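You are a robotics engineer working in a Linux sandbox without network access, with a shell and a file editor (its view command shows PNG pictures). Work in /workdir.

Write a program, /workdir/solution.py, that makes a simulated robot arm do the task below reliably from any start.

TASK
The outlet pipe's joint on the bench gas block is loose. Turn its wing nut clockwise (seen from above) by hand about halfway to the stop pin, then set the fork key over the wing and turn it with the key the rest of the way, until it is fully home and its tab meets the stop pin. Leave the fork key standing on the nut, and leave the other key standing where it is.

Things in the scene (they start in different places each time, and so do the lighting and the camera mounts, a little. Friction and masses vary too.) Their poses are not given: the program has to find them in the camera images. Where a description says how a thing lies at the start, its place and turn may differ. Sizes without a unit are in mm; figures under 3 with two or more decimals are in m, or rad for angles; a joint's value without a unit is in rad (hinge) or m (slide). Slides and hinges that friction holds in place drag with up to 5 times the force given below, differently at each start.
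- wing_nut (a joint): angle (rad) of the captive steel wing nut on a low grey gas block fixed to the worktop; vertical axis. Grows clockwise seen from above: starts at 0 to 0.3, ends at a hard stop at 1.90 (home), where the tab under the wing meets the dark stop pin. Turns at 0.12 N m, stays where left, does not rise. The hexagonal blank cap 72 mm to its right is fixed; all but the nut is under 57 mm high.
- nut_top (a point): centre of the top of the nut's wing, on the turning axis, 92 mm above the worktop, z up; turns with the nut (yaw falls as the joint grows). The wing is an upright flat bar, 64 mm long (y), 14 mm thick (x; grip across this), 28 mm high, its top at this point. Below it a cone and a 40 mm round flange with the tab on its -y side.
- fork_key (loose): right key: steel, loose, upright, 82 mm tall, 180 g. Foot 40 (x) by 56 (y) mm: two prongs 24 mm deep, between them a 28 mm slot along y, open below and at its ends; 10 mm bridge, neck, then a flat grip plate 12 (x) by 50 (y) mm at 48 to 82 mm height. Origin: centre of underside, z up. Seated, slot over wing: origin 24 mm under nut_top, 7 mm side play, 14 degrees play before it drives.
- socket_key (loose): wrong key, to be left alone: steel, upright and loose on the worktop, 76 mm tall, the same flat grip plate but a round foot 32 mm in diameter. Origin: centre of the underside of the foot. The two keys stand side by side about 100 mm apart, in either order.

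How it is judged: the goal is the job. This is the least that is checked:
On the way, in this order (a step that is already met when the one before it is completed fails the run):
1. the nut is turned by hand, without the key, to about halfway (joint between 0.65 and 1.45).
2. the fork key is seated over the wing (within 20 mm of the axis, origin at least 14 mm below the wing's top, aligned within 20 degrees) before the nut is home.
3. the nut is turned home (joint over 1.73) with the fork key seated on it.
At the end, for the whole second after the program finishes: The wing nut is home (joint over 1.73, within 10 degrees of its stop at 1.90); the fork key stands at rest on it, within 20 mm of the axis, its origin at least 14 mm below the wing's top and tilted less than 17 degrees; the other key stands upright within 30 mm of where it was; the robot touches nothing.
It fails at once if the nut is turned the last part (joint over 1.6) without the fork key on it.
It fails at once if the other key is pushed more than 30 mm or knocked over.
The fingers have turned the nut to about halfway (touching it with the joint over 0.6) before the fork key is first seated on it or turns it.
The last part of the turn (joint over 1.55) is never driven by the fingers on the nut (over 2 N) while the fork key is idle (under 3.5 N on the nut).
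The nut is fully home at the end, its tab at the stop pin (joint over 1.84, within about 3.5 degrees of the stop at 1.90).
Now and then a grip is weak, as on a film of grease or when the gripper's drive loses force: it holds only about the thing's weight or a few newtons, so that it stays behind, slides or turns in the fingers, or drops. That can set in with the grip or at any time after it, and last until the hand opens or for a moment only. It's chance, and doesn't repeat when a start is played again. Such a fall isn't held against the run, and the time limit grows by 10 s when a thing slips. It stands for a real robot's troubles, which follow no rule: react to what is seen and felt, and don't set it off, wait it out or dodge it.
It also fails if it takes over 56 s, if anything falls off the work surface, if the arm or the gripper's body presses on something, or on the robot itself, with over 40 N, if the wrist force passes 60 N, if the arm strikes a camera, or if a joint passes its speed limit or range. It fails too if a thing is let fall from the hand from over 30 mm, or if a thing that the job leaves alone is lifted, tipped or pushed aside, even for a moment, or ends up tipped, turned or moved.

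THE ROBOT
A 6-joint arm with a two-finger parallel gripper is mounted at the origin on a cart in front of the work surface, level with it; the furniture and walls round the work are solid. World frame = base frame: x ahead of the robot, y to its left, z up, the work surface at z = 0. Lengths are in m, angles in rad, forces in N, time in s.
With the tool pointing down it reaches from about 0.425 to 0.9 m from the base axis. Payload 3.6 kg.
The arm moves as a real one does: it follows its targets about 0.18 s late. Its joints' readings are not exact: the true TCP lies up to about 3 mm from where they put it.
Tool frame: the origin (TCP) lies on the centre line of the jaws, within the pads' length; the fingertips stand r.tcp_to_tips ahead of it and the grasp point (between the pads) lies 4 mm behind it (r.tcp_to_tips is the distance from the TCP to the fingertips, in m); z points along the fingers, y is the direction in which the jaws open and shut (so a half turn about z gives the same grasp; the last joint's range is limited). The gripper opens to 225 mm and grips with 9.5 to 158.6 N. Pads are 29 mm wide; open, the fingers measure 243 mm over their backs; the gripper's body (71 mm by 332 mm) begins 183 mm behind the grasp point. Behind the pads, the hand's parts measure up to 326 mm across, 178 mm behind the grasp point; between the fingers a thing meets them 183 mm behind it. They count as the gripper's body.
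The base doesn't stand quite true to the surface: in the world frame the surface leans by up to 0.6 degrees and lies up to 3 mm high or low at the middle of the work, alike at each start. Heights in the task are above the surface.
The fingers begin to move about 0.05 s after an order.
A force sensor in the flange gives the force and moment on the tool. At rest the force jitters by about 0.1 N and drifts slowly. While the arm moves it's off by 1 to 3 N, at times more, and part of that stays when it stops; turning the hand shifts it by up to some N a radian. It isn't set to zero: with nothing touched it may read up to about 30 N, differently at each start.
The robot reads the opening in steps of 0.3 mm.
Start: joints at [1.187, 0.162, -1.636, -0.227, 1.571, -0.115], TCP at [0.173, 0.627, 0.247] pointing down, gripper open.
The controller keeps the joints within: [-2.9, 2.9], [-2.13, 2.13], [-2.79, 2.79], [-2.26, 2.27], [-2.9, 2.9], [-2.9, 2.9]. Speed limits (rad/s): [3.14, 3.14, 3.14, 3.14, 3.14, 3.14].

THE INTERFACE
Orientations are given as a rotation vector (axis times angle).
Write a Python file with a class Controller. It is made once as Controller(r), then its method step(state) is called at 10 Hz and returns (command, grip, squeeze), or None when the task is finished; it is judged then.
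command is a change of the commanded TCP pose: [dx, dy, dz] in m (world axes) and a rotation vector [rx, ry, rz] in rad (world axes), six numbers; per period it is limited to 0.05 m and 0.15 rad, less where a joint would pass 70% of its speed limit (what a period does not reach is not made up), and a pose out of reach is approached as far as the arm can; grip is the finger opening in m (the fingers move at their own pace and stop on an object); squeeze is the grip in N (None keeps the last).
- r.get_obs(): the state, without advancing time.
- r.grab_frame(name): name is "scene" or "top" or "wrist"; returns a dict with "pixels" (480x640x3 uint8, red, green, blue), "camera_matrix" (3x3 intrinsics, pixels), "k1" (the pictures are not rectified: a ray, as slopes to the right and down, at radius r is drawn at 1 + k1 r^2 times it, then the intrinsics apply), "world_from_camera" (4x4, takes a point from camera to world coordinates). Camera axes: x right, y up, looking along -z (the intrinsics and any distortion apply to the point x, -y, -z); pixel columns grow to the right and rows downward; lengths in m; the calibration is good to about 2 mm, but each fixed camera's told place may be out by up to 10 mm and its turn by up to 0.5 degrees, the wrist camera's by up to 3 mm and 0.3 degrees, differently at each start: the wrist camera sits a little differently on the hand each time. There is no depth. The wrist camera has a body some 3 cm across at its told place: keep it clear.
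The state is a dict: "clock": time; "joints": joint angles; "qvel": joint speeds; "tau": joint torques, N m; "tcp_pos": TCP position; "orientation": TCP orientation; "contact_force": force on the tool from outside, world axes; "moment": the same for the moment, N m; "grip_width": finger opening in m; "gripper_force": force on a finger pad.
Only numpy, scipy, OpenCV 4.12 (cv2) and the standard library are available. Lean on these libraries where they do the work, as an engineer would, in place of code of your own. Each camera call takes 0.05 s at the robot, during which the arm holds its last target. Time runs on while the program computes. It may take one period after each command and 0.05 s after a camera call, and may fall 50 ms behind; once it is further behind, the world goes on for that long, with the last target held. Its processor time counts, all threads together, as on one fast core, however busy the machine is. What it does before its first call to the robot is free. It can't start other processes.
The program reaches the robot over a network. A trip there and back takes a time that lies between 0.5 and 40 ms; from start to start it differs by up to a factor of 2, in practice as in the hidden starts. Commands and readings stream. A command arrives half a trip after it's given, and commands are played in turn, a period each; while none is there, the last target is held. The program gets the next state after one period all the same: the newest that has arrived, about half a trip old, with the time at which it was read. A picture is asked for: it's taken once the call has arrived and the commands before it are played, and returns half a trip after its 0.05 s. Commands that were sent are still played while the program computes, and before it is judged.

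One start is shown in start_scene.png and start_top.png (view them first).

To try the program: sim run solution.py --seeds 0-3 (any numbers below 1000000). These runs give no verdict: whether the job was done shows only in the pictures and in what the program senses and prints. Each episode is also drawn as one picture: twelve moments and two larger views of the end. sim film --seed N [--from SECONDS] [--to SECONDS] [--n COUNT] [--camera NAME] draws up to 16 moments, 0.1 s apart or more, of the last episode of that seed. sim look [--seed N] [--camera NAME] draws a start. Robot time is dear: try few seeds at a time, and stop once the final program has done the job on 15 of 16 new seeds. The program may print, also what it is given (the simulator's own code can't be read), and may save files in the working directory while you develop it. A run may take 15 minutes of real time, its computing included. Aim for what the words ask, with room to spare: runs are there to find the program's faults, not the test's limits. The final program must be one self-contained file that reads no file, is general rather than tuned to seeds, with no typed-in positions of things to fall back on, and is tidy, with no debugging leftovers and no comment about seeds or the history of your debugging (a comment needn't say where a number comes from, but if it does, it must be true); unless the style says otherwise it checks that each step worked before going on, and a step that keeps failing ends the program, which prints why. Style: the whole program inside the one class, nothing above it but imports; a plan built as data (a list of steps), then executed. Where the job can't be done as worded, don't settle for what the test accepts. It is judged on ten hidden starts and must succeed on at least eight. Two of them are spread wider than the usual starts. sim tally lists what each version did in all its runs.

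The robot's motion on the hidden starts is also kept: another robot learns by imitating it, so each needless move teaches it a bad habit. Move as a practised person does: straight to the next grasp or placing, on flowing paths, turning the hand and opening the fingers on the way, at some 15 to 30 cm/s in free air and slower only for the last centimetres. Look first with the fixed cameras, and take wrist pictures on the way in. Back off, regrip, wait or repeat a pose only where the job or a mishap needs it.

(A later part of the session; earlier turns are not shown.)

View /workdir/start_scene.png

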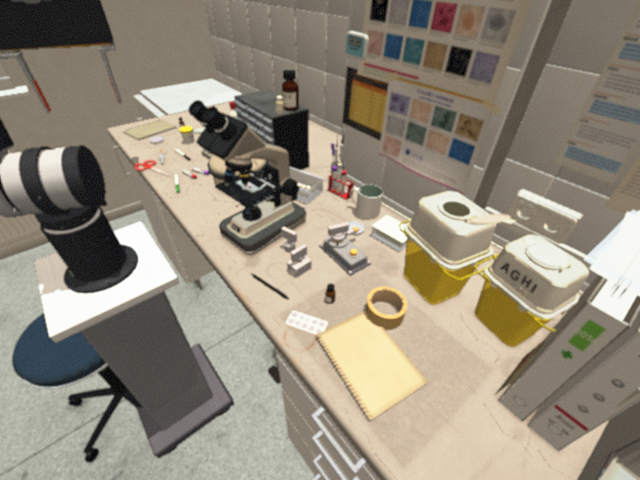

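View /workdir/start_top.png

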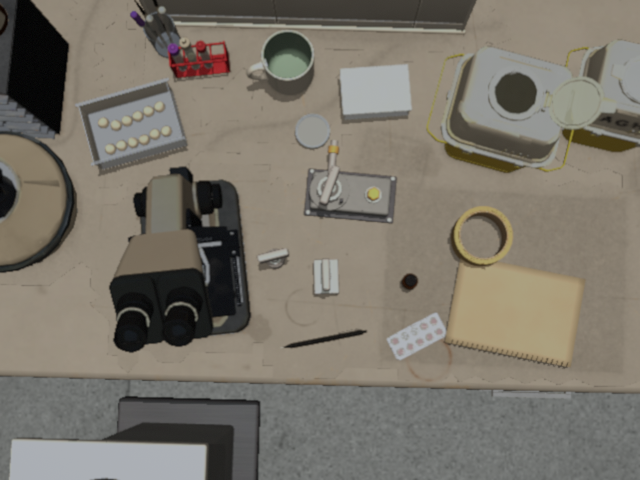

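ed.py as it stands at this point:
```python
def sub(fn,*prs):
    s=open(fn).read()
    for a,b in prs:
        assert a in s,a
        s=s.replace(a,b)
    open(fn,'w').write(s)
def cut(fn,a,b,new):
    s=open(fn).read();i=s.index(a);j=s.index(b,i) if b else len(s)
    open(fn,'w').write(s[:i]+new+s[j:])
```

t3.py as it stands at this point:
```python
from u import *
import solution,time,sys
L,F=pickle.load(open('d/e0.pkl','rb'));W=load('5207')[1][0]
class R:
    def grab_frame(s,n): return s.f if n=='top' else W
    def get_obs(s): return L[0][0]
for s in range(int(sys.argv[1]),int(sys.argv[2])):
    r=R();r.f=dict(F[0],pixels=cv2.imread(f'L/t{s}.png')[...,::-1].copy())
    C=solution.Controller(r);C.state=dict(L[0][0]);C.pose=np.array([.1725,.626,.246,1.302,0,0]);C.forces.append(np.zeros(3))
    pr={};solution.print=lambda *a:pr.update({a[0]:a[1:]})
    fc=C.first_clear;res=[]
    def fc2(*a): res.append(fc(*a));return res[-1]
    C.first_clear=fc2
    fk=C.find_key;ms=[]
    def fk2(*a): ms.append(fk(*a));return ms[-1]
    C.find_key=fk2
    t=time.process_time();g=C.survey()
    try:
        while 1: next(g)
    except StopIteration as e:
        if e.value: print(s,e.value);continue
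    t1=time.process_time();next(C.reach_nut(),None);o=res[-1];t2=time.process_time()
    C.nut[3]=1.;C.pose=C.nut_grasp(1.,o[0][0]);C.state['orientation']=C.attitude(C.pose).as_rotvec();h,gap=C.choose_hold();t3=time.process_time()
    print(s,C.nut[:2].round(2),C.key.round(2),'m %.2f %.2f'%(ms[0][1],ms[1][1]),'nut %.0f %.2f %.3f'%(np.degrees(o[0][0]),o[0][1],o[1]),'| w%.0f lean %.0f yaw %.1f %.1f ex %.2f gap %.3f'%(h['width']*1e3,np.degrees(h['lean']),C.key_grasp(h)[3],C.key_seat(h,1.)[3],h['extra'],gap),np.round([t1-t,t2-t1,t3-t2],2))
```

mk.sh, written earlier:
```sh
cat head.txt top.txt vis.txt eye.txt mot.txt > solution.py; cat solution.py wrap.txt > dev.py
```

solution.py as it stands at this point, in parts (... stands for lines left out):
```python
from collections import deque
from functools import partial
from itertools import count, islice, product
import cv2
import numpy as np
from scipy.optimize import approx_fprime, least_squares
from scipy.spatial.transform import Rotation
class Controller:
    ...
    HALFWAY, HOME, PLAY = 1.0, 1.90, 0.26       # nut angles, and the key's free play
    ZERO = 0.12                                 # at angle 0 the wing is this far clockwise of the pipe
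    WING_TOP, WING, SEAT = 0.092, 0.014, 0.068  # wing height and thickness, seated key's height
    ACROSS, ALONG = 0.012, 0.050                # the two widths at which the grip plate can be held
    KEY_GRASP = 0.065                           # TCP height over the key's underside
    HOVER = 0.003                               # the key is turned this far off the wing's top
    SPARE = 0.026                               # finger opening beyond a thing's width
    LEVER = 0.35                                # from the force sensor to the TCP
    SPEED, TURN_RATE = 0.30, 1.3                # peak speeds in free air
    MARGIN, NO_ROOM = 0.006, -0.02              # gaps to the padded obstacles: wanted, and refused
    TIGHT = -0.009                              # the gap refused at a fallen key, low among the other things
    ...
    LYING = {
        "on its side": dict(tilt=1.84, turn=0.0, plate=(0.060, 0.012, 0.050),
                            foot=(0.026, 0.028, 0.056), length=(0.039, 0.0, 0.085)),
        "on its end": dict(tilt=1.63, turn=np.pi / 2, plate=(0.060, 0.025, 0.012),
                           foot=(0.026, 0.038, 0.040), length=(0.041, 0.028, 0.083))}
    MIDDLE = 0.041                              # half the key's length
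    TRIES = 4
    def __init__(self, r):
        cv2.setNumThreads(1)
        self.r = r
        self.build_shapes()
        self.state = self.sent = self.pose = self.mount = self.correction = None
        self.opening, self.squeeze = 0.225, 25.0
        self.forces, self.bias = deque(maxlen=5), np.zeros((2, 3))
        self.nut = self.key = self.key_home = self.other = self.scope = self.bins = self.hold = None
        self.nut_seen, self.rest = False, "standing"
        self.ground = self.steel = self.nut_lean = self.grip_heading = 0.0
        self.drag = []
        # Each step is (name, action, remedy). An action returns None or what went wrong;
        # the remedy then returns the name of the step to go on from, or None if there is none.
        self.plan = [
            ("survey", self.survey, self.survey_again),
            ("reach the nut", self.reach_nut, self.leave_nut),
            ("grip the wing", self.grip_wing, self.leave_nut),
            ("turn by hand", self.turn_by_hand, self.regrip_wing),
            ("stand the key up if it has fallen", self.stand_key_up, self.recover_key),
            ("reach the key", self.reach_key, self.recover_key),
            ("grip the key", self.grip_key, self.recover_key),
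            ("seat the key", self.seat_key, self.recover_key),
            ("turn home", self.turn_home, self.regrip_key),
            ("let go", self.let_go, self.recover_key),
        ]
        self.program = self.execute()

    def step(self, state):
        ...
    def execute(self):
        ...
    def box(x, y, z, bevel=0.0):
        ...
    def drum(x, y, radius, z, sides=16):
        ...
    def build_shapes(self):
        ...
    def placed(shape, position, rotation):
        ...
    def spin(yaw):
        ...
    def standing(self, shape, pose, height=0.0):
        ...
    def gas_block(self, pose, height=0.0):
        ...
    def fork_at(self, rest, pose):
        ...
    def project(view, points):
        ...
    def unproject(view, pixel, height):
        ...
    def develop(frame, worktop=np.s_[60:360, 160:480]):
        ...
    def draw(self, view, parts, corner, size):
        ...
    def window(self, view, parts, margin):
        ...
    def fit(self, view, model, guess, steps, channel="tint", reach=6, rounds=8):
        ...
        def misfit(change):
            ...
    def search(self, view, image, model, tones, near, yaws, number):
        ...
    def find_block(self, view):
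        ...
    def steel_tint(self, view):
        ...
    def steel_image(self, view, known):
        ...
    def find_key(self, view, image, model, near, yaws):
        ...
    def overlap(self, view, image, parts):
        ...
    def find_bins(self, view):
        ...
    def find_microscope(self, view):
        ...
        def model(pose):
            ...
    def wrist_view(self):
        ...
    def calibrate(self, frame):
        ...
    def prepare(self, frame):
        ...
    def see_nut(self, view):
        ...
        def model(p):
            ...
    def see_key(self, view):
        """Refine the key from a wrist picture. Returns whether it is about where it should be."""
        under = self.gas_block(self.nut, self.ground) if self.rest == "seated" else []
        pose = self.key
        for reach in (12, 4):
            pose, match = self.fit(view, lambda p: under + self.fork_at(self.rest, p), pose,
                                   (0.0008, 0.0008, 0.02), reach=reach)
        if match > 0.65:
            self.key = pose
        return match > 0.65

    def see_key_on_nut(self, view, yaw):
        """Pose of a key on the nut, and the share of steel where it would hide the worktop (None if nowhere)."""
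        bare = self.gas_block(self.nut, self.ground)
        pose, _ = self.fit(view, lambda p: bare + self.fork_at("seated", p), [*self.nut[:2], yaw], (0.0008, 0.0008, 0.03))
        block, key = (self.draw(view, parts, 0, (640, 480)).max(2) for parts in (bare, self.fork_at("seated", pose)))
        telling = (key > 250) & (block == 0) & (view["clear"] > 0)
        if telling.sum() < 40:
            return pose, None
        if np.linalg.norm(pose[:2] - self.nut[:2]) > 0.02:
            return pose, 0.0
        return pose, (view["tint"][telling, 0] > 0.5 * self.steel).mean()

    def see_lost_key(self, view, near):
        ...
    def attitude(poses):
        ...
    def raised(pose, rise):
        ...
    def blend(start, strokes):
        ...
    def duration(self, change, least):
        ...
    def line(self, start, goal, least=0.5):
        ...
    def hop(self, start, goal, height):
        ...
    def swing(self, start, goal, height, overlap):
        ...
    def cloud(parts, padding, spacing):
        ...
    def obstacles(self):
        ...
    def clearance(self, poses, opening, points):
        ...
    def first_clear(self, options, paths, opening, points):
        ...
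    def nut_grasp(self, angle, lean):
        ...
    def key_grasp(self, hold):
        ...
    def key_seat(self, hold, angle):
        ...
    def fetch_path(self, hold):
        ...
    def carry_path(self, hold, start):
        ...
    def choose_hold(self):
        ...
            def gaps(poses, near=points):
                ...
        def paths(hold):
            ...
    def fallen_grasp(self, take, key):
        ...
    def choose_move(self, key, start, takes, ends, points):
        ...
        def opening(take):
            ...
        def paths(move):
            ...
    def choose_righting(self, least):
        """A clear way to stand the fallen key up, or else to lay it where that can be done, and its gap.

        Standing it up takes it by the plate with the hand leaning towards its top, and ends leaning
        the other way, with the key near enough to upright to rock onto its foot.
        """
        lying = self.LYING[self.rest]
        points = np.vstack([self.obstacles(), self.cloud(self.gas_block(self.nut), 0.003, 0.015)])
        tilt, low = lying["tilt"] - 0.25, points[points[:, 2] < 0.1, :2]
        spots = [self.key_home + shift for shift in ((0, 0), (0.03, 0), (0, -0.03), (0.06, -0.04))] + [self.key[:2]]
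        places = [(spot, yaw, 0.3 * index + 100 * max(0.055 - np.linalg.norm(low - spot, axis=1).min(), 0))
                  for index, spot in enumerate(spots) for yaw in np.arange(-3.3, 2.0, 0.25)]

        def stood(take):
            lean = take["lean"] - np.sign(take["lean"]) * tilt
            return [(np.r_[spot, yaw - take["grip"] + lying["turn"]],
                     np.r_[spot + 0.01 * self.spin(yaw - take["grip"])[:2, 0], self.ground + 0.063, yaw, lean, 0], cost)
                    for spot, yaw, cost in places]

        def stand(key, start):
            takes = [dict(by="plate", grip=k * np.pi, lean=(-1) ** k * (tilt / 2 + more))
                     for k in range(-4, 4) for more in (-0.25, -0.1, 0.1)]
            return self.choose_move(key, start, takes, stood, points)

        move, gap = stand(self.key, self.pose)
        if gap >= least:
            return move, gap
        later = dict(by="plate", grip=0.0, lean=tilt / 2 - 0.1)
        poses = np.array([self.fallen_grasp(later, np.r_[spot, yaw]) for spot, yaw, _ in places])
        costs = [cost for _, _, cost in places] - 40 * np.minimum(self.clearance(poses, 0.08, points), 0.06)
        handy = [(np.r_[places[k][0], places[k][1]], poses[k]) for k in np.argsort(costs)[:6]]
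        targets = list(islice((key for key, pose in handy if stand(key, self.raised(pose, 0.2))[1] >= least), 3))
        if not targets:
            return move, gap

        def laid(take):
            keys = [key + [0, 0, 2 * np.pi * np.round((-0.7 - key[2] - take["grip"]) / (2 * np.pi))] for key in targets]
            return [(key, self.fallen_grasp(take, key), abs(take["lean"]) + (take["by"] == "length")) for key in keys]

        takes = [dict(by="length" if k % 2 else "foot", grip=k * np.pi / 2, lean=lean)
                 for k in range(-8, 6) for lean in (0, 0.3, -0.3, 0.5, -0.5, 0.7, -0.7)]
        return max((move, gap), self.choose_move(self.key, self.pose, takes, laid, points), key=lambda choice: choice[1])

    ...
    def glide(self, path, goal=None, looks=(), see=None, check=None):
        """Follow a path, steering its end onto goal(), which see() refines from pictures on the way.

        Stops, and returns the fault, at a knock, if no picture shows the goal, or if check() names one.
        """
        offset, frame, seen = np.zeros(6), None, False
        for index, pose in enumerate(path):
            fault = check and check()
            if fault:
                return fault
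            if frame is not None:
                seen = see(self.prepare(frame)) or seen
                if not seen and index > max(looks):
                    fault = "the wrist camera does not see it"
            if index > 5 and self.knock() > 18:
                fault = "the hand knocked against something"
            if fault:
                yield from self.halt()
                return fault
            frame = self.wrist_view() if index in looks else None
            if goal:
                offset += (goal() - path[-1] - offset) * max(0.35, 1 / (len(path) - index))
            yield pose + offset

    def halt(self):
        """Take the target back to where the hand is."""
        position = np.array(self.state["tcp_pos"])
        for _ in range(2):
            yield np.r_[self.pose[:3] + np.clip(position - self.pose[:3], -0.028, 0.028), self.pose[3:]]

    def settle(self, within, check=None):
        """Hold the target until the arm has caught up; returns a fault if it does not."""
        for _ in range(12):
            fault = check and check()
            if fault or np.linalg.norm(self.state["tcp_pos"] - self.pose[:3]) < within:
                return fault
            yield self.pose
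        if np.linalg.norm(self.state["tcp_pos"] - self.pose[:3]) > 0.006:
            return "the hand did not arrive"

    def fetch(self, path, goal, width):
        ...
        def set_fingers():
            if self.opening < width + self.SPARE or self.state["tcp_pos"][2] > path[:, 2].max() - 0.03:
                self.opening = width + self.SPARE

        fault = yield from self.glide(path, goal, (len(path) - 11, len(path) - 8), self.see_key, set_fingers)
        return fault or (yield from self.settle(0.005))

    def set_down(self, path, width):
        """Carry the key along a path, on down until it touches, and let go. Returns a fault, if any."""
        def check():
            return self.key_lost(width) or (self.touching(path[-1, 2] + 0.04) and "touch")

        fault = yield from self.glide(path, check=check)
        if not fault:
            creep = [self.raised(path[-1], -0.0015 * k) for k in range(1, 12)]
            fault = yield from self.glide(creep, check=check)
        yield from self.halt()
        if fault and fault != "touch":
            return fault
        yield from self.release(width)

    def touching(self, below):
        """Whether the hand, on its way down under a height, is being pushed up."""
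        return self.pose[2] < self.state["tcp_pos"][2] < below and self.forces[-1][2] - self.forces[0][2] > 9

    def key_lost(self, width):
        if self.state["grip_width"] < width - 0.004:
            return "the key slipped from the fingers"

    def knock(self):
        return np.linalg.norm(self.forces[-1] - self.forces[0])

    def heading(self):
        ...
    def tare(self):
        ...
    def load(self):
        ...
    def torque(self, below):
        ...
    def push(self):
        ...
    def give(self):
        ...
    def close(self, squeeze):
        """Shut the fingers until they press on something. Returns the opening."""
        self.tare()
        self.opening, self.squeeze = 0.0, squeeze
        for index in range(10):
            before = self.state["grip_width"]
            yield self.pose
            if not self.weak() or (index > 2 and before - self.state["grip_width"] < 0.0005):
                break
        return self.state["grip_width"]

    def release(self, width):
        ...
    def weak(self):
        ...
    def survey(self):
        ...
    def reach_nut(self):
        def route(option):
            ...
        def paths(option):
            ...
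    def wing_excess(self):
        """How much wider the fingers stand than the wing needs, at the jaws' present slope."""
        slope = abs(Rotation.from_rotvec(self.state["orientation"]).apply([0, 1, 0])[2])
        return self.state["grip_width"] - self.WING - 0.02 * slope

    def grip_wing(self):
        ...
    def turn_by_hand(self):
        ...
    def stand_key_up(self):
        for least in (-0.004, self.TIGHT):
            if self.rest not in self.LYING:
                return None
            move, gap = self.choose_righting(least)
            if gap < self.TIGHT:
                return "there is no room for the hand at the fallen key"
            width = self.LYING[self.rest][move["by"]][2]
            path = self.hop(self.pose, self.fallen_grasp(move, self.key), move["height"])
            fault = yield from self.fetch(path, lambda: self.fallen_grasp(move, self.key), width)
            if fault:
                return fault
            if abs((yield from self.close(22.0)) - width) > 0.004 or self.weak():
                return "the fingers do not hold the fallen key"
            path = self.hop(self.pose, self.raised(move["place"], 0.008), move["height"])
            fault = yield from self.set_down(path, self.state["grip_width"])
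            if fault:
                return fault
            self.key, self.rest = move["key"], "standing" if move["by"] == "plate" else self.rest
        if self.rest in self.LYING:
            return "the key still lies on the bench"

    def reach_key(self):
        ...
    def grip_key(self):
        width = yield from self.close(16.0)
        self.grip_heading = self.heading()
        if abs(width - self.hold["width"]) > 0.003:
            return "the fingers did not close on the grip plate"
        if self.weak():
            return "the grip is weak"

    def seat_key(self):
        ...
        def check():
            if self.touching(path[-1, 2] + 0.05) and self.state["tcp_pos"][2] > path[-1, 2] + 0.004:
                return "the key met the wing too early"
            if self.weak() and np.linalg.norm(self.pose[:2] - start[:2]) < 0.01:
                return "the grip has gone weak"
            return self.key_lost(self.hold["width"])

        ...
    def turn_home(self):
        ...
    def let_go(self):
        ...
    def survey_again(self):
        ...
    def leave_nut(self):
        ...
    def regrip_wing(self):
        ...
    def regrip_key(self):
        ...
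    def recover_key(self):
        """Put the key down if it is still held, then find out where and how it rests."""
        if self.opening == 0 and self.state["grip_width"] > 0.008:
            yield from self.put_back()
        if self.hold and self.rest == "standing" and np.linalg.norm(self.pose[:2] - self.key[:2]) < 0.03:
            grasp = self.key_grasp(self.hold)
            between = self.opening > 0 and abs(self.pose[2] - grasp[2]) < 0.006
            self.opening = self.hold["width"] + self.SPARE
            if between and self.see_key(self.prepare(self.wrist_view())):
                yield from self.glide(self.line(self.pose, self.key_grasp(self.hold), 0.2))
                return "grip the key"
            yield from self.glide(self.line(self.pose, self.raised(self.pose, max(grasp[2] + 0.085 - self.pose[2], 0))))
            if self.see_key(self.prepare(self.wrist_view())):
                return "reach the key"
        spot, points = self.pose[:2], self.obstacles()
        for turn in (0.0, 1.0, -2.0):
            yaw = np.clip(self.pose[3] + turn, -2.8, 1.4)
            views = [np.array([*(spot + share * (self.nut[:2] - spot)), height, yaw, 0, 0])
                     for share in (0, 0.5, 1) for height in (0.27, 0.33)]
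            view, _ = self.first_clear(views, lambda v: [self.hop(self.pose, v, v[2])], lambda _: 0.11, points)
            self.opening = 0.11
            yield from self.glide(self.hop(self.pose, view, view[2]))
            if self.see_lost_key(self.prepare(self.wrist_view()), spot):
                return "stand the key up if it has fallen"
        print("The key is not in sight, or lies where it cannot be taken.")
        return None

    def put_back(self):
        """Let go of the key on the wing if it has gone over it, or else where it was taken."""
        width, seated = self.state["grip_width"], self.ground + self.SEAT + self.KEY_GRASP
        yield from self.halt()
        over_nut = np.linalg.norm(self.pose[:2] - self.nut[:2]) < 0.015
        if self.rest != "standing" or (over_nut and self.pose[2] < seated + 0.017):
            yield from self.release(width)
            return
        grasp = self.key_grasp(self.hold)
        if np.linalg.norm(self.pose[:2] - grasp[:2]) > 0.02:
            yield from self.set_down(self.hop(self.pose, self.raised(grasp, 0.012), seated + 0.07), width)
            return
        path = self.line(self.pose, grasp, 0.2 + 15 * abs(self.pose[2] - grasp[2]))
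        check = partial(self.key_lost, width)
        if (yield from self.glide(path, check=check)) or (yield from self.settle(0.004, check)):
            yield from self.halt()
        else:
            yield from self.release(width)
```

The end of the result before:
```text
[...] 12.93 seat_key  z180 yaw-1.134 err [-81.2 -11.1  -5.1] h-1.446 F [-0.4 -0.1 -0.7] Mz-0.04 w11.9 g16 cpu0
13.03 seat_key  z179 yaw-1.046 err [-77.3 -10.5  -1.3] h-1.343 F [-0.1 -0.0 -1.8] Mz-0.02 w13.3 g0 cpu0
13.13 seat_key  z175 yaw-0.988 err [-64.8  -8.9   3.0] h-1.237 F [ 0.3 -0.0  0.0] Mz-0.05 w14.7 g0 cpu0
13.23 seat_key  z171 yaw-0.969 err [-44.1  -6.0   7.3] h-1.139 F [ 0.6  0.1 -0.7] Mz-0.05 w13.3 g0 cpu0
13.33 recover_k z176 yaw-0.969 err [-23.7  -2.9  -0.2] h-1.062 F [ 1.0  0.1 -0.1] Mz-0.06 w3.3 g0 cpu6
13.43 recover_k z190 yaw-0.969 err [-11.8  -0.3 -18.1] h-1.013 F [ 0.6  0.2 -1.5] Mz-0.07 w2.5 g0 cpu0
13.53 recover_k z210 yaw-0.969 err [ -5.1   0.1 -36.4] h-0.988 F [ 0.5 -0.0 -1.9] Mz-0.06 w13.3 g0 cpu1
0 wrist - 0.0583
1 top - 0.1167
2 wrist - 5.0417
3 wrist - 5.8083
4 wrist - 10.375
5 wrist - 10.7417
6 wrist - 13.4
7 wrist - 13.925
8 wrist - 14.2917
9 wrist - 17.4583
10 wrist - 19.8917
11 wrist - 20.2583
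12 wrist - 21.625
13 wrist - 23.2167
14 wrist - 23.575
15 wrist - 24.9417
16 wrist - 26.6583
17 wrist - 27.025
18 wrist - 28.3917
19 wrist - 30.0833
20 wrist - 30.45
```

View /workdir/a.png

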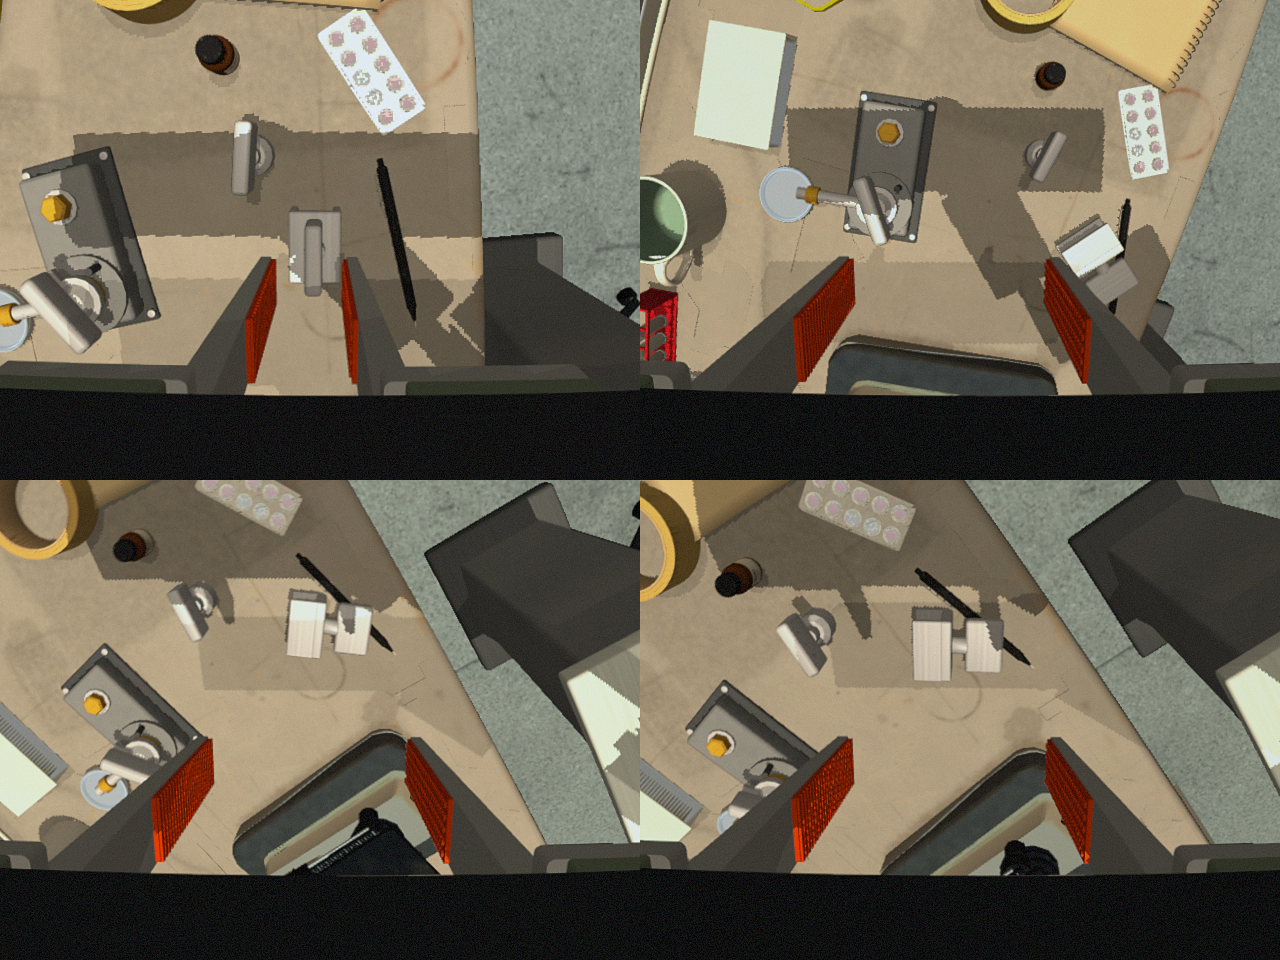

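```bash
cd /workdir && cat > e.py <<'EOF'
from ed import *
sub('eye.txt',('''        if match > 0.65:
            self.key = pose
        return match > 0.65
''','''        seen = match > (0.4 if self.rest in self.LYING else 0.65)
        if seen:
            self.key = pose
        return seen
'''))
cut('mot.txt','    def halt(self):','    def settle','''    def halt(self, sink=0.028):
        """Take the target back to where the hand is, but no further down than sink."""
        position = np.array(self.state["tcp_pos"])
        for _ in range(2):
            back = np.clip(position - self.pose[:3], [-0.028, -0.028, -sink], 0.028)
            yield np.r_[self.pose[:3] + back, self.pose[3:]]

''')
sub('mot.txt',
('''    def set_down(self, path, width):''','''    def set_down(self, path):'''),
('''return self.key_lost(width) or (''','''return self.key_lost() or ('''),
('''        yield from self.halt()
        if fault and fault != "touch":
            return fault
        yield from self.release(width)
''','''        yield from self.halt(sink=0.0)
        if fault and fault != "touch":
            return fault
        yield from self.release(self.held)
'''),
('''    def key_lost(self, width):
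        if self.state["grip_width"] < width - 0.004:
''','''    def key_lost(self):
        if self.state["grip_width"] < max(self.held - 0.0025, 0.008):
'''),
('''"""Shut the fingers until they press on something. Returns the opening."""''','''"""Shut the fingers until they press on something, and note its width."""'''),
('''                break
        return self.state["grip_width"]
''','''                break
        self.held = self.state["grip_width"]
'''),
('''            if abs((yield from self.close(22.0)) - width) > 0.004 or self.weak():
''','''            yield from self.close(22.0)
            if abs(self.held - width) > 0.004 or self.weak():
'''),
('''            fault = yield from self.set_down(path, self.state["grip_width"])
''','''            fault = yield from self.set_down(path)
'''),
('''        width = yield from self.close(16.0)
''','''        yield from self.close(16.0)
'''),
('''        if abs(width - self.hold["width"]) > 0.003:
''','''        if abs(self.held - self.hold["width"]) > 0.003:
'''),
('''        if self.weak():
            return "the grip is weak"
''','''        if self.weak():
            return "the grip is weak"
        self.held = self.hold["width"]
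'''),
('''return self.key_lost(self.hold["width"])''','''return self.key_lost()'''),
('''        if self.opening == 0 and self.state["grip_width"] > 0.008:
            yield from self.put_back()
''','''        if self.opening == 0:
            yield from self.halt(sink=0.0) if self.key_lost() else self.put_back()
'''))
cut('mot.txt','    def put_back',None,'''    def put_back(self):
        """Let go of the key on the wing if it has gone over it, or else where it was taken."""
        seated = self.ground + self.SEAT + self.KEY_GRASP
        yield from self.halt(sink=0.014)
        over_nut = np.linalg.norm(self.pose[:2] - self.nut[:2]) < 0.015
        if self.rest != "standing" or (over_nut and self.pose[2] < seated + 0.017):
            yield from self.release(self.held)
            return
        grasp = self.key_grasp(self.hold)
        if np.linalg.norm(self.pose[:2] - grasp[:2]) > 0.02:
            yield from self.set_down(self.hop(self.pose, self.raised(grasp, 0.012), seated + 0.07))
            return
        path = self.line(self.pose, grasp, 0.2 + 15 * abs(self.pose[2] - grasp[2]))
        if (yield from self.glide(path, check=self.key_lost)) or (yield from self.settle(0.004, self.key_lost)):
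            yield from self.halt(sink=0.0)
        else:
            yield from self.release(self.held)
''')
sub('top.txt',('self.ground = self.steel = self.nut_lean = self.grip_heading = 0.0','self.ground = self.steel = self.nut_lean = self.grip_heading = self.held = 0.0'))
EOF
python e.py; sh mk.sh; awk 'length>120{print FILENAME": "FNR": "length}' solution.py; python -m pyflakes solution.py 2>&1 | head; grep -n "key_lost\|set_down\|self.close" solution.py; OPENBLAS_NUM_THREADS=1 python t3.py 100 160 2>&1 | cut -c1-200 | tail -62
```

```text
solution.py: 424: 122
solution.py: 696: 121
750:    def set_down(self, path):
753:            return self.key_lost() or (self.touching(path[-1, 2] + 0.04) and "touch")
768:    def key_lost(self):
878:        yield from self.close(26.0)
907:            yield from self.close(22.0)
911:            fault = yield from self.set_down(path)
926:        yield from self.close(16.0)
942:            return self.key_lost()
1011:            yield from self.halt(sink=0.0) if self.key_lost() else self.put_back()
1045:            yield from self.set_down(self.hop(self.pose, self.raised(grasp, 0.012), seated + 0.07))
1048:        if (yield from self.glide(path, check=self.key_lost)) or (yield from self.settle(0.004, self.key_lost)):
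100 [ 0.59 -0.32] [ 0.41 -0.33  2.42] m 0.97 0.81 nut 7 0.38 0.036 | w12 lean 0 yaw -2.3 -1.4 ex 0.00 gap 0.012 [0.3  0.01 0.03]
101 [ 0.58 -0.26] [ 0.47 -0.44 -0.06] m 0.97 0.92 nut 7 0.38 0.013 | w50 lean 10 yaw -0.1 0.5 ex 0.00 gap 0.024 [0.22 0.01 0.02]
102 [ 0.64 -0.3 ] [ 0.49 -0.4   2.21] m 0.97 0.92 nut 7 0.38 0.031 | w12 lean 10 yaw -2.5 -1.2 ex 0.00 gap 0.018 [0.24 0.01 0.02]
103 [ 0.55 -0.25] [ 0.46 -0.37  0.26] m 0.97 0.92 nut 13 0.38 0.020 | w12 lean 26 yaw -1.3 -0.9 ex 0.00 gap 0.008 [0.28 0.02 0.02]
104 [ 0.65 -0.29] [ 0.51 -0.3   0.44] m 0.97 0.93 nut 0 0.38 0.009 | w12 lean 34 yaw -1.1 -1.3 ex 0.00 gap 0.012 [0.27 0.01 0.03]
105 [ 0.63 -0.3 ] [ 0.51 -0.37  0.87] m 0.98 0.91 nut 7 0.38 0.029 | w12 lean 10 yaw -0.7 -1.1 ex 0.00 gap 0.016 [0.25 0.01 0.02]
106 [ 0.56 -0.28] [ 0.43 -0.24  0.15] m 0.96 0.91 nut 7 0.38 0.013 | w12 lean 18 yaw -1.4 -1.2 ex 0.00 gap 0.010 [0.31 0.01 0.02]
107 [ 0.5  -0.27] [ 0.51 -0.46 -0.09] m 0.98 0.92 nut 19 0.38 0.013 | w50 lean 34 yaw -3.2 0.6 ex 0.00 gap -0.000 [0.24 0.02 0.08]
108 [ 0.6  -0.41] [ 0.34 -0.32  2.54] m 0.94 0.92 nut 0 0.38 0.033 | w12 lean 0 yaw -2.2 -1.2 ex 0.00 gap 0.034 [0.24 0.01 0.03]
109 [ 0.53 -0.39] [ 0.4  -0.28  0.31] m 0.94 0.91 nut 7 0.38 0.048 | w12 lean 10 yaw -1.3 -1.2 ex 0.00 gap 0.011 [0.27 0.01 0.03]
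110 [ 0.53 -0.37] [ 0.44 -0.28  1.92] m 0.97 0.91 nut 7 0.38 0.037 | w50 lean 18 yaw -1.2 0.4 ex 0.00 gap 0.028 [0.24 0.01 0.02]
111 [ 0.61 -0.32] [ 0.48 -0.43  2.47] m 0.96 0.95 nut 7 0.38 0.027 | w12 lean 0 yaw -2.2 -1.0 ex 0.00 gap 0.007 [0.26 0.01 0.02]
112 [ 0.53 -0.35] [ 0.36 -0.39  1.37] m 0.98 0.92 nut 7 0.38 0.017 | w12 lean 10 yaw -0.2 -1.3 ex 0.00 gap 0.010 [0.22 0.01 0.02]
113 [ 0.59 -0.28] [ 0.44 -0.33  1.85] m 0.98 0.91 nut 7 0.38 0.011 | w50 lean 10 yaw -1.3 0.5 ex 0.00 gap 0.016 [0.26 0.01 0.03]
114 [ 0.53 -0.38] [ 0.41 -0.31  2.13] m 0.94 0.74 nut 7 0.38 0.029 | w12 lean 18 yaw -2.6 -1.0 ex 0.00 gap 0.007 [0.27 0.01 0.03]
115 [ 0.54 -0.38] [ 0.45 -0.48  2.47] m 0.96 0.92 nut 7 0.38 0.029 | w12 lean 0 yaw -2.2 -1.0 ex 0.00 gap 0.024 [0.27 0.01 0.02]
116 [ 0.53 -0.35] [ 0.32 -0.31  0.98] m 0.95 0.82 nut 7 0.38 0.029 | w12 lean 10 yaw -0.6 -0.9 ex 0.00 gap 0.010 [0.27 0.01 0.02]
117 [ 0.59 -0.41] [ 0.41 -0.44  2.44] m 0.97 0.92 nut 0 0.38 0.030 | w12 lean 0 yaw -2.3 -1.2 ex 0.00 gap 0.035 [0.24 0.01 0.02]
118 [ 0.56 -0.35] [ 0.46 -0.27  2.75] m 0.98 0.92 nut 7 0.38 0.040 | w12 lean 18 yaw -2.0 -1.3 ex 0.00 gap 0.030 [0.26 0.01 0.03]
119 [ 0.56 -0.28] [ 0.44 -0.37  1.6 ] m 0.94 0.94 nut 7 0.38 0.010 | w50 lean 0 yaw -1.5 0.3 ex 0.00 gap 0.006 [0.27 0.01 0.03]
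120 [ 0.53 -0.27] [ 0.35 -0.36  2.3 ] m 0.96 0.84 nut 13 0.38 0.021 | w12 lean 26 yaw -2.4 -1.0 ex 0.00 gap 0.013 [0.25 0.02 0.02]
121 [ 0.57 -0.31] [ 0.37 -0.32  0.35] m 0.98 0.90 nut 7 0.38 0.022 | w12 lean 10 yaw -1.2 -1.1 ex 0.00 gap 0.020 [0.25 0.01 0.03]
122 [ 0.56 -0.26] [ 0.35 -0.27  0.18] m 0.96 0.92 nut 13 0.38 0.040 | w12 lean 42 yaw -1.4 -1.2 ex 0.00 gap 0.011 [0.29 0.02 0.03]
123 [ 0.59 -0.36] [ 0.45 -0.46  0.83] m 0.96 0.95 nut 7 0.38 0.040 | w12 lean 0 yaw -0.7 -1.3 ex 0.00 gap 0.037 [0.25 0.01 0.02]
124 [ 0.52 -0.37] [ 0.36 -0.36 -0.07] m 0.97 0.91 nut 7 0.38 0.026 | w12 lean 0 yaw -1.6 -1.0 ex 0.00 gap 0.022 [0.28 0.01 0.03]
125 [ 0.59 -0.29] [ 0.48 -0.37  1.93] m 0.96 0.85 nut 7 0.38 0.015 | w50 lean 10 yaw -1.2 0.3 ex 0.00 gap 0.017 [0.29 0.01 0.03]
126 [ 0.59 -0.36] [ 0.38 -0.3   2.98] m 0.95 0.94 nut 0 0.38 0.011 | w12 lean 0 yaw -1.7 -0.9 ex 0.00 gap 0.012 [0.26 0.01 0.03]
127 [ 0.49 -0.38] [ 0.54 -0.26  2.31] m 0.97 0.93 nut 7 0.38 0.014 | w50 lean 18 yaw -0.8 0.7 ex 0.00 gap -0.001 [0.24 0.01 0.1 ]
128 [ 0.56 -0.37] [ 0.32 -0.28  1.65] m 0.96 0.94 nut 7 0.38 0.042 | w50 lean 0 yaw -1.5 0.4 ex 0.00 gap 0.008 [0.22 0.01 0.03]
129 [ 0.54 -0.28] [ 0.47 -0.43  0.37] m 0.95 0.93 nut 13 0.38 0.023 | w12 lean 18 yaw -1.2 -1.0 ex 0.00 gap 0.008 [0.28 0.02 0.03]
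130 [ 0.64 -0.25] [ 0.53 -0.39  2.71] m 0.97 0.93 nut 7 0.38 0.040 | w12 lean 0 yaw -2.0 -1.1 ex 0.00 gap 0.007 [0.24 0.01 0.03]
131 [ 0.62 -0.29] [ 0.4  -0.36  0.05] m 0.99 0.93 nut 7 0.38 0.030 | w12 lean 34 yaw -1.5 -1.3 ex 0.00 gap 0.007 [0.26 0.01 0.03]
132 [ 0.48 -0.26] [ 0.55 -0.41  1.82] m 0.98 0.92 nut 25 0.38 0.006 | w12 lean 18 yaw -2.9 -1.0 ex 0.00 gap 0.009 [0.25 0.02 0.03]
133 [ 0.53 -0.39] [ 0.46 -0.31  1.93] m 0.97 0.94 nut 7 0.38 0.040 | w50 lean 18 yaw -1.2 0.5 ex 0.00 gap 0.031 [0.25 0.01 0.03]
134 [ 0.5  -0.41] [ 0.35 -0.41  2.87] m 0.97 0.93 nut 7 0.38 0.041 | w12 lean 0 yaw -1.8 -1.0 ex 0.00 gap 0.037 [0.27 0.01 0.03]
135 [ 0.63 -0.32] [ 0.39 -0.38  0.56] m 0.98 0.91 nut 7 0.38 0.028 | w12 lean 0 yaw -1.0 -0.9 ex 0.00 gap 0.034 [0.26 0.01 0.03]
136 [ 0.59 -0.37] [ 0.46 -0.47  2.64] m 0.96 0.87 nut 0 0.38 0.010 | w12 lean 0 yaw -2.1 -1.2 ex 0.00 gap 0.011 [0.27 0.01 0.03]
137 [ 0.63 -0.3 ] [ 0.48 -0.31  0.73] m 0.96 0.89 nut 7 0.38 0.028 | w12 lean 18 yaw -0.8 -1.0 ex 0.00 gap 0.027 [0.25 0.01 0.02]
138 [ 0.57 -0.26] [ 0.48 -0.42  2.77] m 0.97 0.92 nut 7 0.38 0.009 | w50 lean 18 yaw -0.4 0.7 ex 0.00 gap 0.021 [0.3  0.01 0.04]
139 [ 0.5  -0.31] [ 0.37 -0.29  0.01] m 0.98 0.93 nut 13 0.38 0.037 | w12 lean 34 yaw -1.6 -1.4 ex 0.00 gap 0.012 [0.25 0.02 0.03]
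140 [ 0.61 -0.24] [ 0.44 -0.39  1.81] m 0.96 0.95 nut 7 0.38 0.026 | w50 lean 0 yaw -1.3 0.3 ex 0.00 gap 0.025 [0.29 0.02 0.03]
141 [ 0.48 -0.27] [ 0.53 -0.43  2.41] m 0.96 0.92 nut 13 0.38 0.021 | w12 lean 42 yaw -2.3 -1.3 ex 0.00 gap 0.001 [0.29 0.02 0.08]
142 [ 0.53 -0.33] [ 0.35 -0.3   2.88] m 0.94 0.92 nut 7 0.38 0.024 | w12 lean 0 yaw -1.8 -0.9 ex 0.00 gap 0.025 [0.23 0.02 0.03]
143 [ 0.55 -0.39] [ 0.39 -0.4   2.68] m 0.98 0.93 nut 7 0.38 0.035 | w12 lean 0 yaw -2.0 -1.0 ex 0.00 gap 0.035 [0.23 0.01 0.03]
144 [ 0.63 -0.26] [ 0.52 -0.34 -0.01] m 0.96 0.91 nut 7 0.38 0.043 | w50 lean 10 yaw -0.0 0.3 ex 0.00 gap 0.009 [0.27 0.01 0.03]
145 [ 0.55 -0.37] [ 0.4  -0.29  2.4 ] m 0.96 0.91 nut 7 0.38 0.037 | w12 lean 0 yaw -2.3 -1.3 ex 0.00 gap 0.015 [0.27 0.01 0.03]
146 [ 0.63 -0.29] [ 0.49 -0.42  0.01] m 0.97 0.90 nut 7 0.38 0.029 | w12 lean 0 yaw -1.6 -1.2 ex 0.00 gap 0.006 [0.23 0.01 0.03]
147 [ 0.53 -0.31] [ 0.39 -0.39  2.31] m 0.96 0.93 nut 7 0.38 0.009 | w12 lean 10 yaw -2.4 -1.1 ex 0.00 gap 0.012 [0.26 0.01 0.02]
148 [ 0.57 -0.28] [ 0.56 -0.46  2.01] m 0.96 0.92 nut 13 0.38 0.025 | w12 lean 26 yaw -2.7 -1.0 ex 0.00 gap 0.012 [0.24 0.02 0.03]
149 [ 0.49 -0.33] [ 0.35 -0.3   0.48] m 0.97 0.93 nut 13 0.38 0.035 | w12 lean 0 yaw -1.1 -1.0 ex 0.00 gap 0.007 [0.26 0.02 0.03]
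150 [ 0.58 -0.39] [ 0.54 -0.26  0.48] m 0.96 0.93 nut 0 0.38 0.017 | w12 lean 18 yaw -1.1 -1.2 ex 0.00 gap 0.018 [0.26 0.01 0.03]
151 [ 0.61 -0.38] [ 0.52 -0.3   2.74] m 0.97 0.94 nut 0 0.38 0.018 | w12 lean 18 yaw -2.0 -1.0 ex 0.00 gap 0.021 [0.2  0.01 0.03]
152 [ 0.58 -0.38] [ 0.47 -0.26  1.9 ] m 0.96 0.93 nut 0 0.38 0.012 | w50 lean 18 yaw -1.2 0.4 ex 0.00 gap 0.013 [0.27 0.01 0.03]
153 [ 0.62 -0.28] [ 0.52 -0.31  1.74] m 0.96 0.93 nut 7 0.38 0.028 | w50 lean 18 yaw -1.4 0.6 ex 0.00 gap 0.012 [0.28 0.02 0.03]
154 [ 0.57 -0.3 ] [ 0.47 -0.33 -0.08] m 0.96 0.94 nut 7 0.38 0.016 | w12 lean 26 yaw -1.7 -1.3 ex 0.00 gap 0.017 [0.27 0.01 0.03]
155 [ 0.6  -0.28] [ 0.45 -0.44  2.61] m 0.97 0.88 nut 7 0.38 0.030 | w50 lean 10 yaw -0.5 0.5 ex 0.00 gap 0.012 [0.29 0.01 0.04]
156 [ 0.46 -0.36] [ 0.33 -0.38  2.43] m 0.98 0.93 nut 7 0.38 0.013 | w12 lean 10 yaw -2.3 -1.3 ex 0.00 gap 0.015 [0.24 0.01 0.02]
157 [ 0.55 -0.31] [ 0.32 -0.29  0.66] m 0.96 0.93 nut 7 0.38 0.014 | w12 lean 18 yaw -0.9 -1.3 ex 0.00 gap 0.014 [0.28 0.01 0.02]
158 [ 0.59 -0.31] [ 0.48 -0.31  1.02] m 0.97 0.91 nut 7 0.38 0.028 | w12 lean 18 yaw -0.6 -1.1 ex 0.00 gap 0.033 [0.3  0.01 0.02]
159 [ 0.62 -0.3 ] [ 0.5  -0.36  1.92] m 0.97 0.90 nut 7 0.38 0.029 | w50 lean 10 yaw -1.2 0.4 ex 0.00 gap 0.014 [0.28 0.01 0.03]
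```

```bash
cd /workdir && cat > e.py <<'EOF'
from ed import *
sub('eye.txt',('''        pose, _ = self.fit(view, lambda p: bare + self.fork_at("seated", p), [*self.nut[:2], yaw], (0.0008, 0.0008, 0.03))
''','''        pose, _ = self.fit(view, lambda p: bare + self.fork_at("seated", p), [*self.nut[:2], yaw],
                           (0.0008, 0.0008, 0.03))
'''))
sub('mot.txt',('''        return max((move, gap), self.choose_move(self.key, self.pose, takes, laid, points), key=lambda choice: choice[1])
''','''        shift, room = self.choose_move(self.key, self.pose, takes, laid, points)
        return (shift, room) if room > gap else (move, gap)
'''))
EOF
python e.py; sh mk.sh; sim run dev.py --seeds 141,127,122 | cut -c1-220
```

```text
seed 141: ran (19.92 s, 0.28 s of it while the program computed)
  peaks (forces smoothed over 0.04 s; joint_speed as a share of its limit): {'wrist_N': 25.84, 'joint_speed': 0.39}
  printed:
    LOG 5449
    pads [ 0.0017 -0.0003  0.0026] 0.9620737772364708
    survey [ 0.4762 -0.3134 -0.1654  0.15  ] [ 0.526  -0.4709  2.4084] [ 0.3781 -0.3111  0.1653] [ 0.4484 -0.1404  0.1347] 0.9660265503239792 0.9348199870245197
    nut option (np.float64(0.22689280275926285), 0.38, 1.1) 0.021836215262500007
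    nut 5.2083 [ 0.4794 -0.3068 -0.1523  0.2548 -0.0017] 0.9485786277949791
    nut 5.975 [ 0.4793 -0.3064 -0.1492  0.2481 -0.0023] 0.9367933872796779
    turned [ 0.4793 -0.3064 -0.1492  1.    ] 0.0
    hold {'grip': np.float64(-4.71238898038469), 'lean': np.float64(0.7330382858376184), 'seat': 0.0, 'width': 0.012, 'extra': 0, 'cost': np.float64(4.516405747929202)} -0.0010969968225605295
    key 10.9417 standing [ 0.5291 -0.4639  2.4084] [ 0.531  -0.4659  2.4094] 0.8783884243958565
    key 11.3 standing [ 0.531  -0.4659  2.4094] [ 0.5304 -0.4664  2.4091] 0.8750519790641597
    home -0.05634810675774293 0.3779068144144749 0.25102320635600966
    on nut [0.003  0.001  0.0275] 3022 1.0
    Done: the nut is at its stop, with the fork key standing on it.
seed 127: ran (19.11 s, 0.24 s of it while the program computed)
  peaks (forces smoothed over 0.04 s; joint_speed as a share of its limit): {'wrist_N': 14.78, 'joint_speed': 0.39}
  printed:
    LOG 5446
    pads [ 0.0004  0.0016 -0.0005] 0.9686843657415388
    survey [ 0.4725 -0.377   0.1987  0.15  ] [ 0.524  -0.2602  2.3061] [ 0.3851 -0.4358  2.9328] [ 0.4544 -0.1272  0.1371] 0.9515253563424416 0.931272384633869
    nut option (np.float64(0.12217304763960307), 0.38, 1.1) 0.01120174722940085
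    nut 5.375 [ 0.4672 -0.3818  0.2125  0.1237 -0.0005] 0.9138618981295855
    nut 6.1417 [ 0.4669 -0.3813  0.214   0.1038 -0.0017] 0.9096493178227908
    turned [ 0.4669 -0.3813  0.214   1.    ] 0.0
    hold {'grip': np.float64(-3.141592653589793), 'lean': np.float64(0.3141592653589793), 'seat': 1.5707963267948966, 'width': 0.05, 'extra': 0, 'cost': np.float64(5.2613446881111345)} -0.0037076931925002932
    key 10.0083 standing [ 0.5185 -0.2645  2.3061] [ 0.5186 -0.2643  2.3135] 0.9094855869658486
    key 10.375 standing [ 0.5186 -0.2643  2.3135] [ 0.5198 -0.2661  2.3153] 0.9520492883719709
    home 0.005118900304854623 1.0201349432940288 0.6039337166559802
    on nut [ 0.0014 -0.0002 -0.0054] 2458 1.0
    Done: the nut is at its stop, with the fork key standing on it.
seed 122: ran (18.68 s, 0.23 s of it while the program computed)
  peaks (forces smoothed over 0.04 s; joint_speed as a share of its limit): {'wrist_N': 13.08, 'joint_speed': 0.4}
  printed:
    LOG 5483
    pads [ 0.0004  0.0002 -0.001 ] 0.9649692809426789
    survey [ 0.5239 -0.3016 -0.1519  0.15  ] [ 0.3139 -0.2964  0.1464] [ 0.4044 -0.398  -0.0451] [ 0.4422 -0.1381  0.1345] 0.9614080248159014 0.9259182161575966
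    nut option (np.float64(0.22689280275926285), 0.38, 1.1) 0.040285362601527853
    nut 4.9667 [ 0.5327 -0.2973 -0.1431  0.0285 -0.0053] 0.8792978978727777
    nut 5.7333 [ 0.5325 -0.2962 -0.1382  0.0376 -0.0057] 0.8919705092511391
    turned [ 0.5325 -0.2962 -0.1382  1.    ] 0.0
    hold {'grip': np.float64(-1.5707963267948966), 'lean': np.float64(0.7330382858376184), 'seat': 0.0, 'width': 0.012, 'extra': 0, 'cost': np.float64(1.8668557730537338)} 0.015759324139610974
    key 10.1917 standing [ 0.3225 -0.291   0.1464] [ 0.3216 -0.2899  0.1554] 0.9066566203802872
    key 10.5583 standing [ 0.3216 -0.2899  0.1554] [ 0.3233 -0.2896  0.1595] 0.9018376832776245
    home 0.001649066690052603 0.4737148213949784 0.37528676296521857
    on nut [ 0.0008 -0.0007 -0.0023] 2868 1.0
    Done: the nut is at its stop, with the fork key standing on it.
seed 122 drawn, picture: /workdir/pics/film_32_122.png
seed 127 drawn, picture: /workdir/pics/film_32_127.png
seed 141 drawn, picture: /workdir/pics/film_32_141.png
3 run
```

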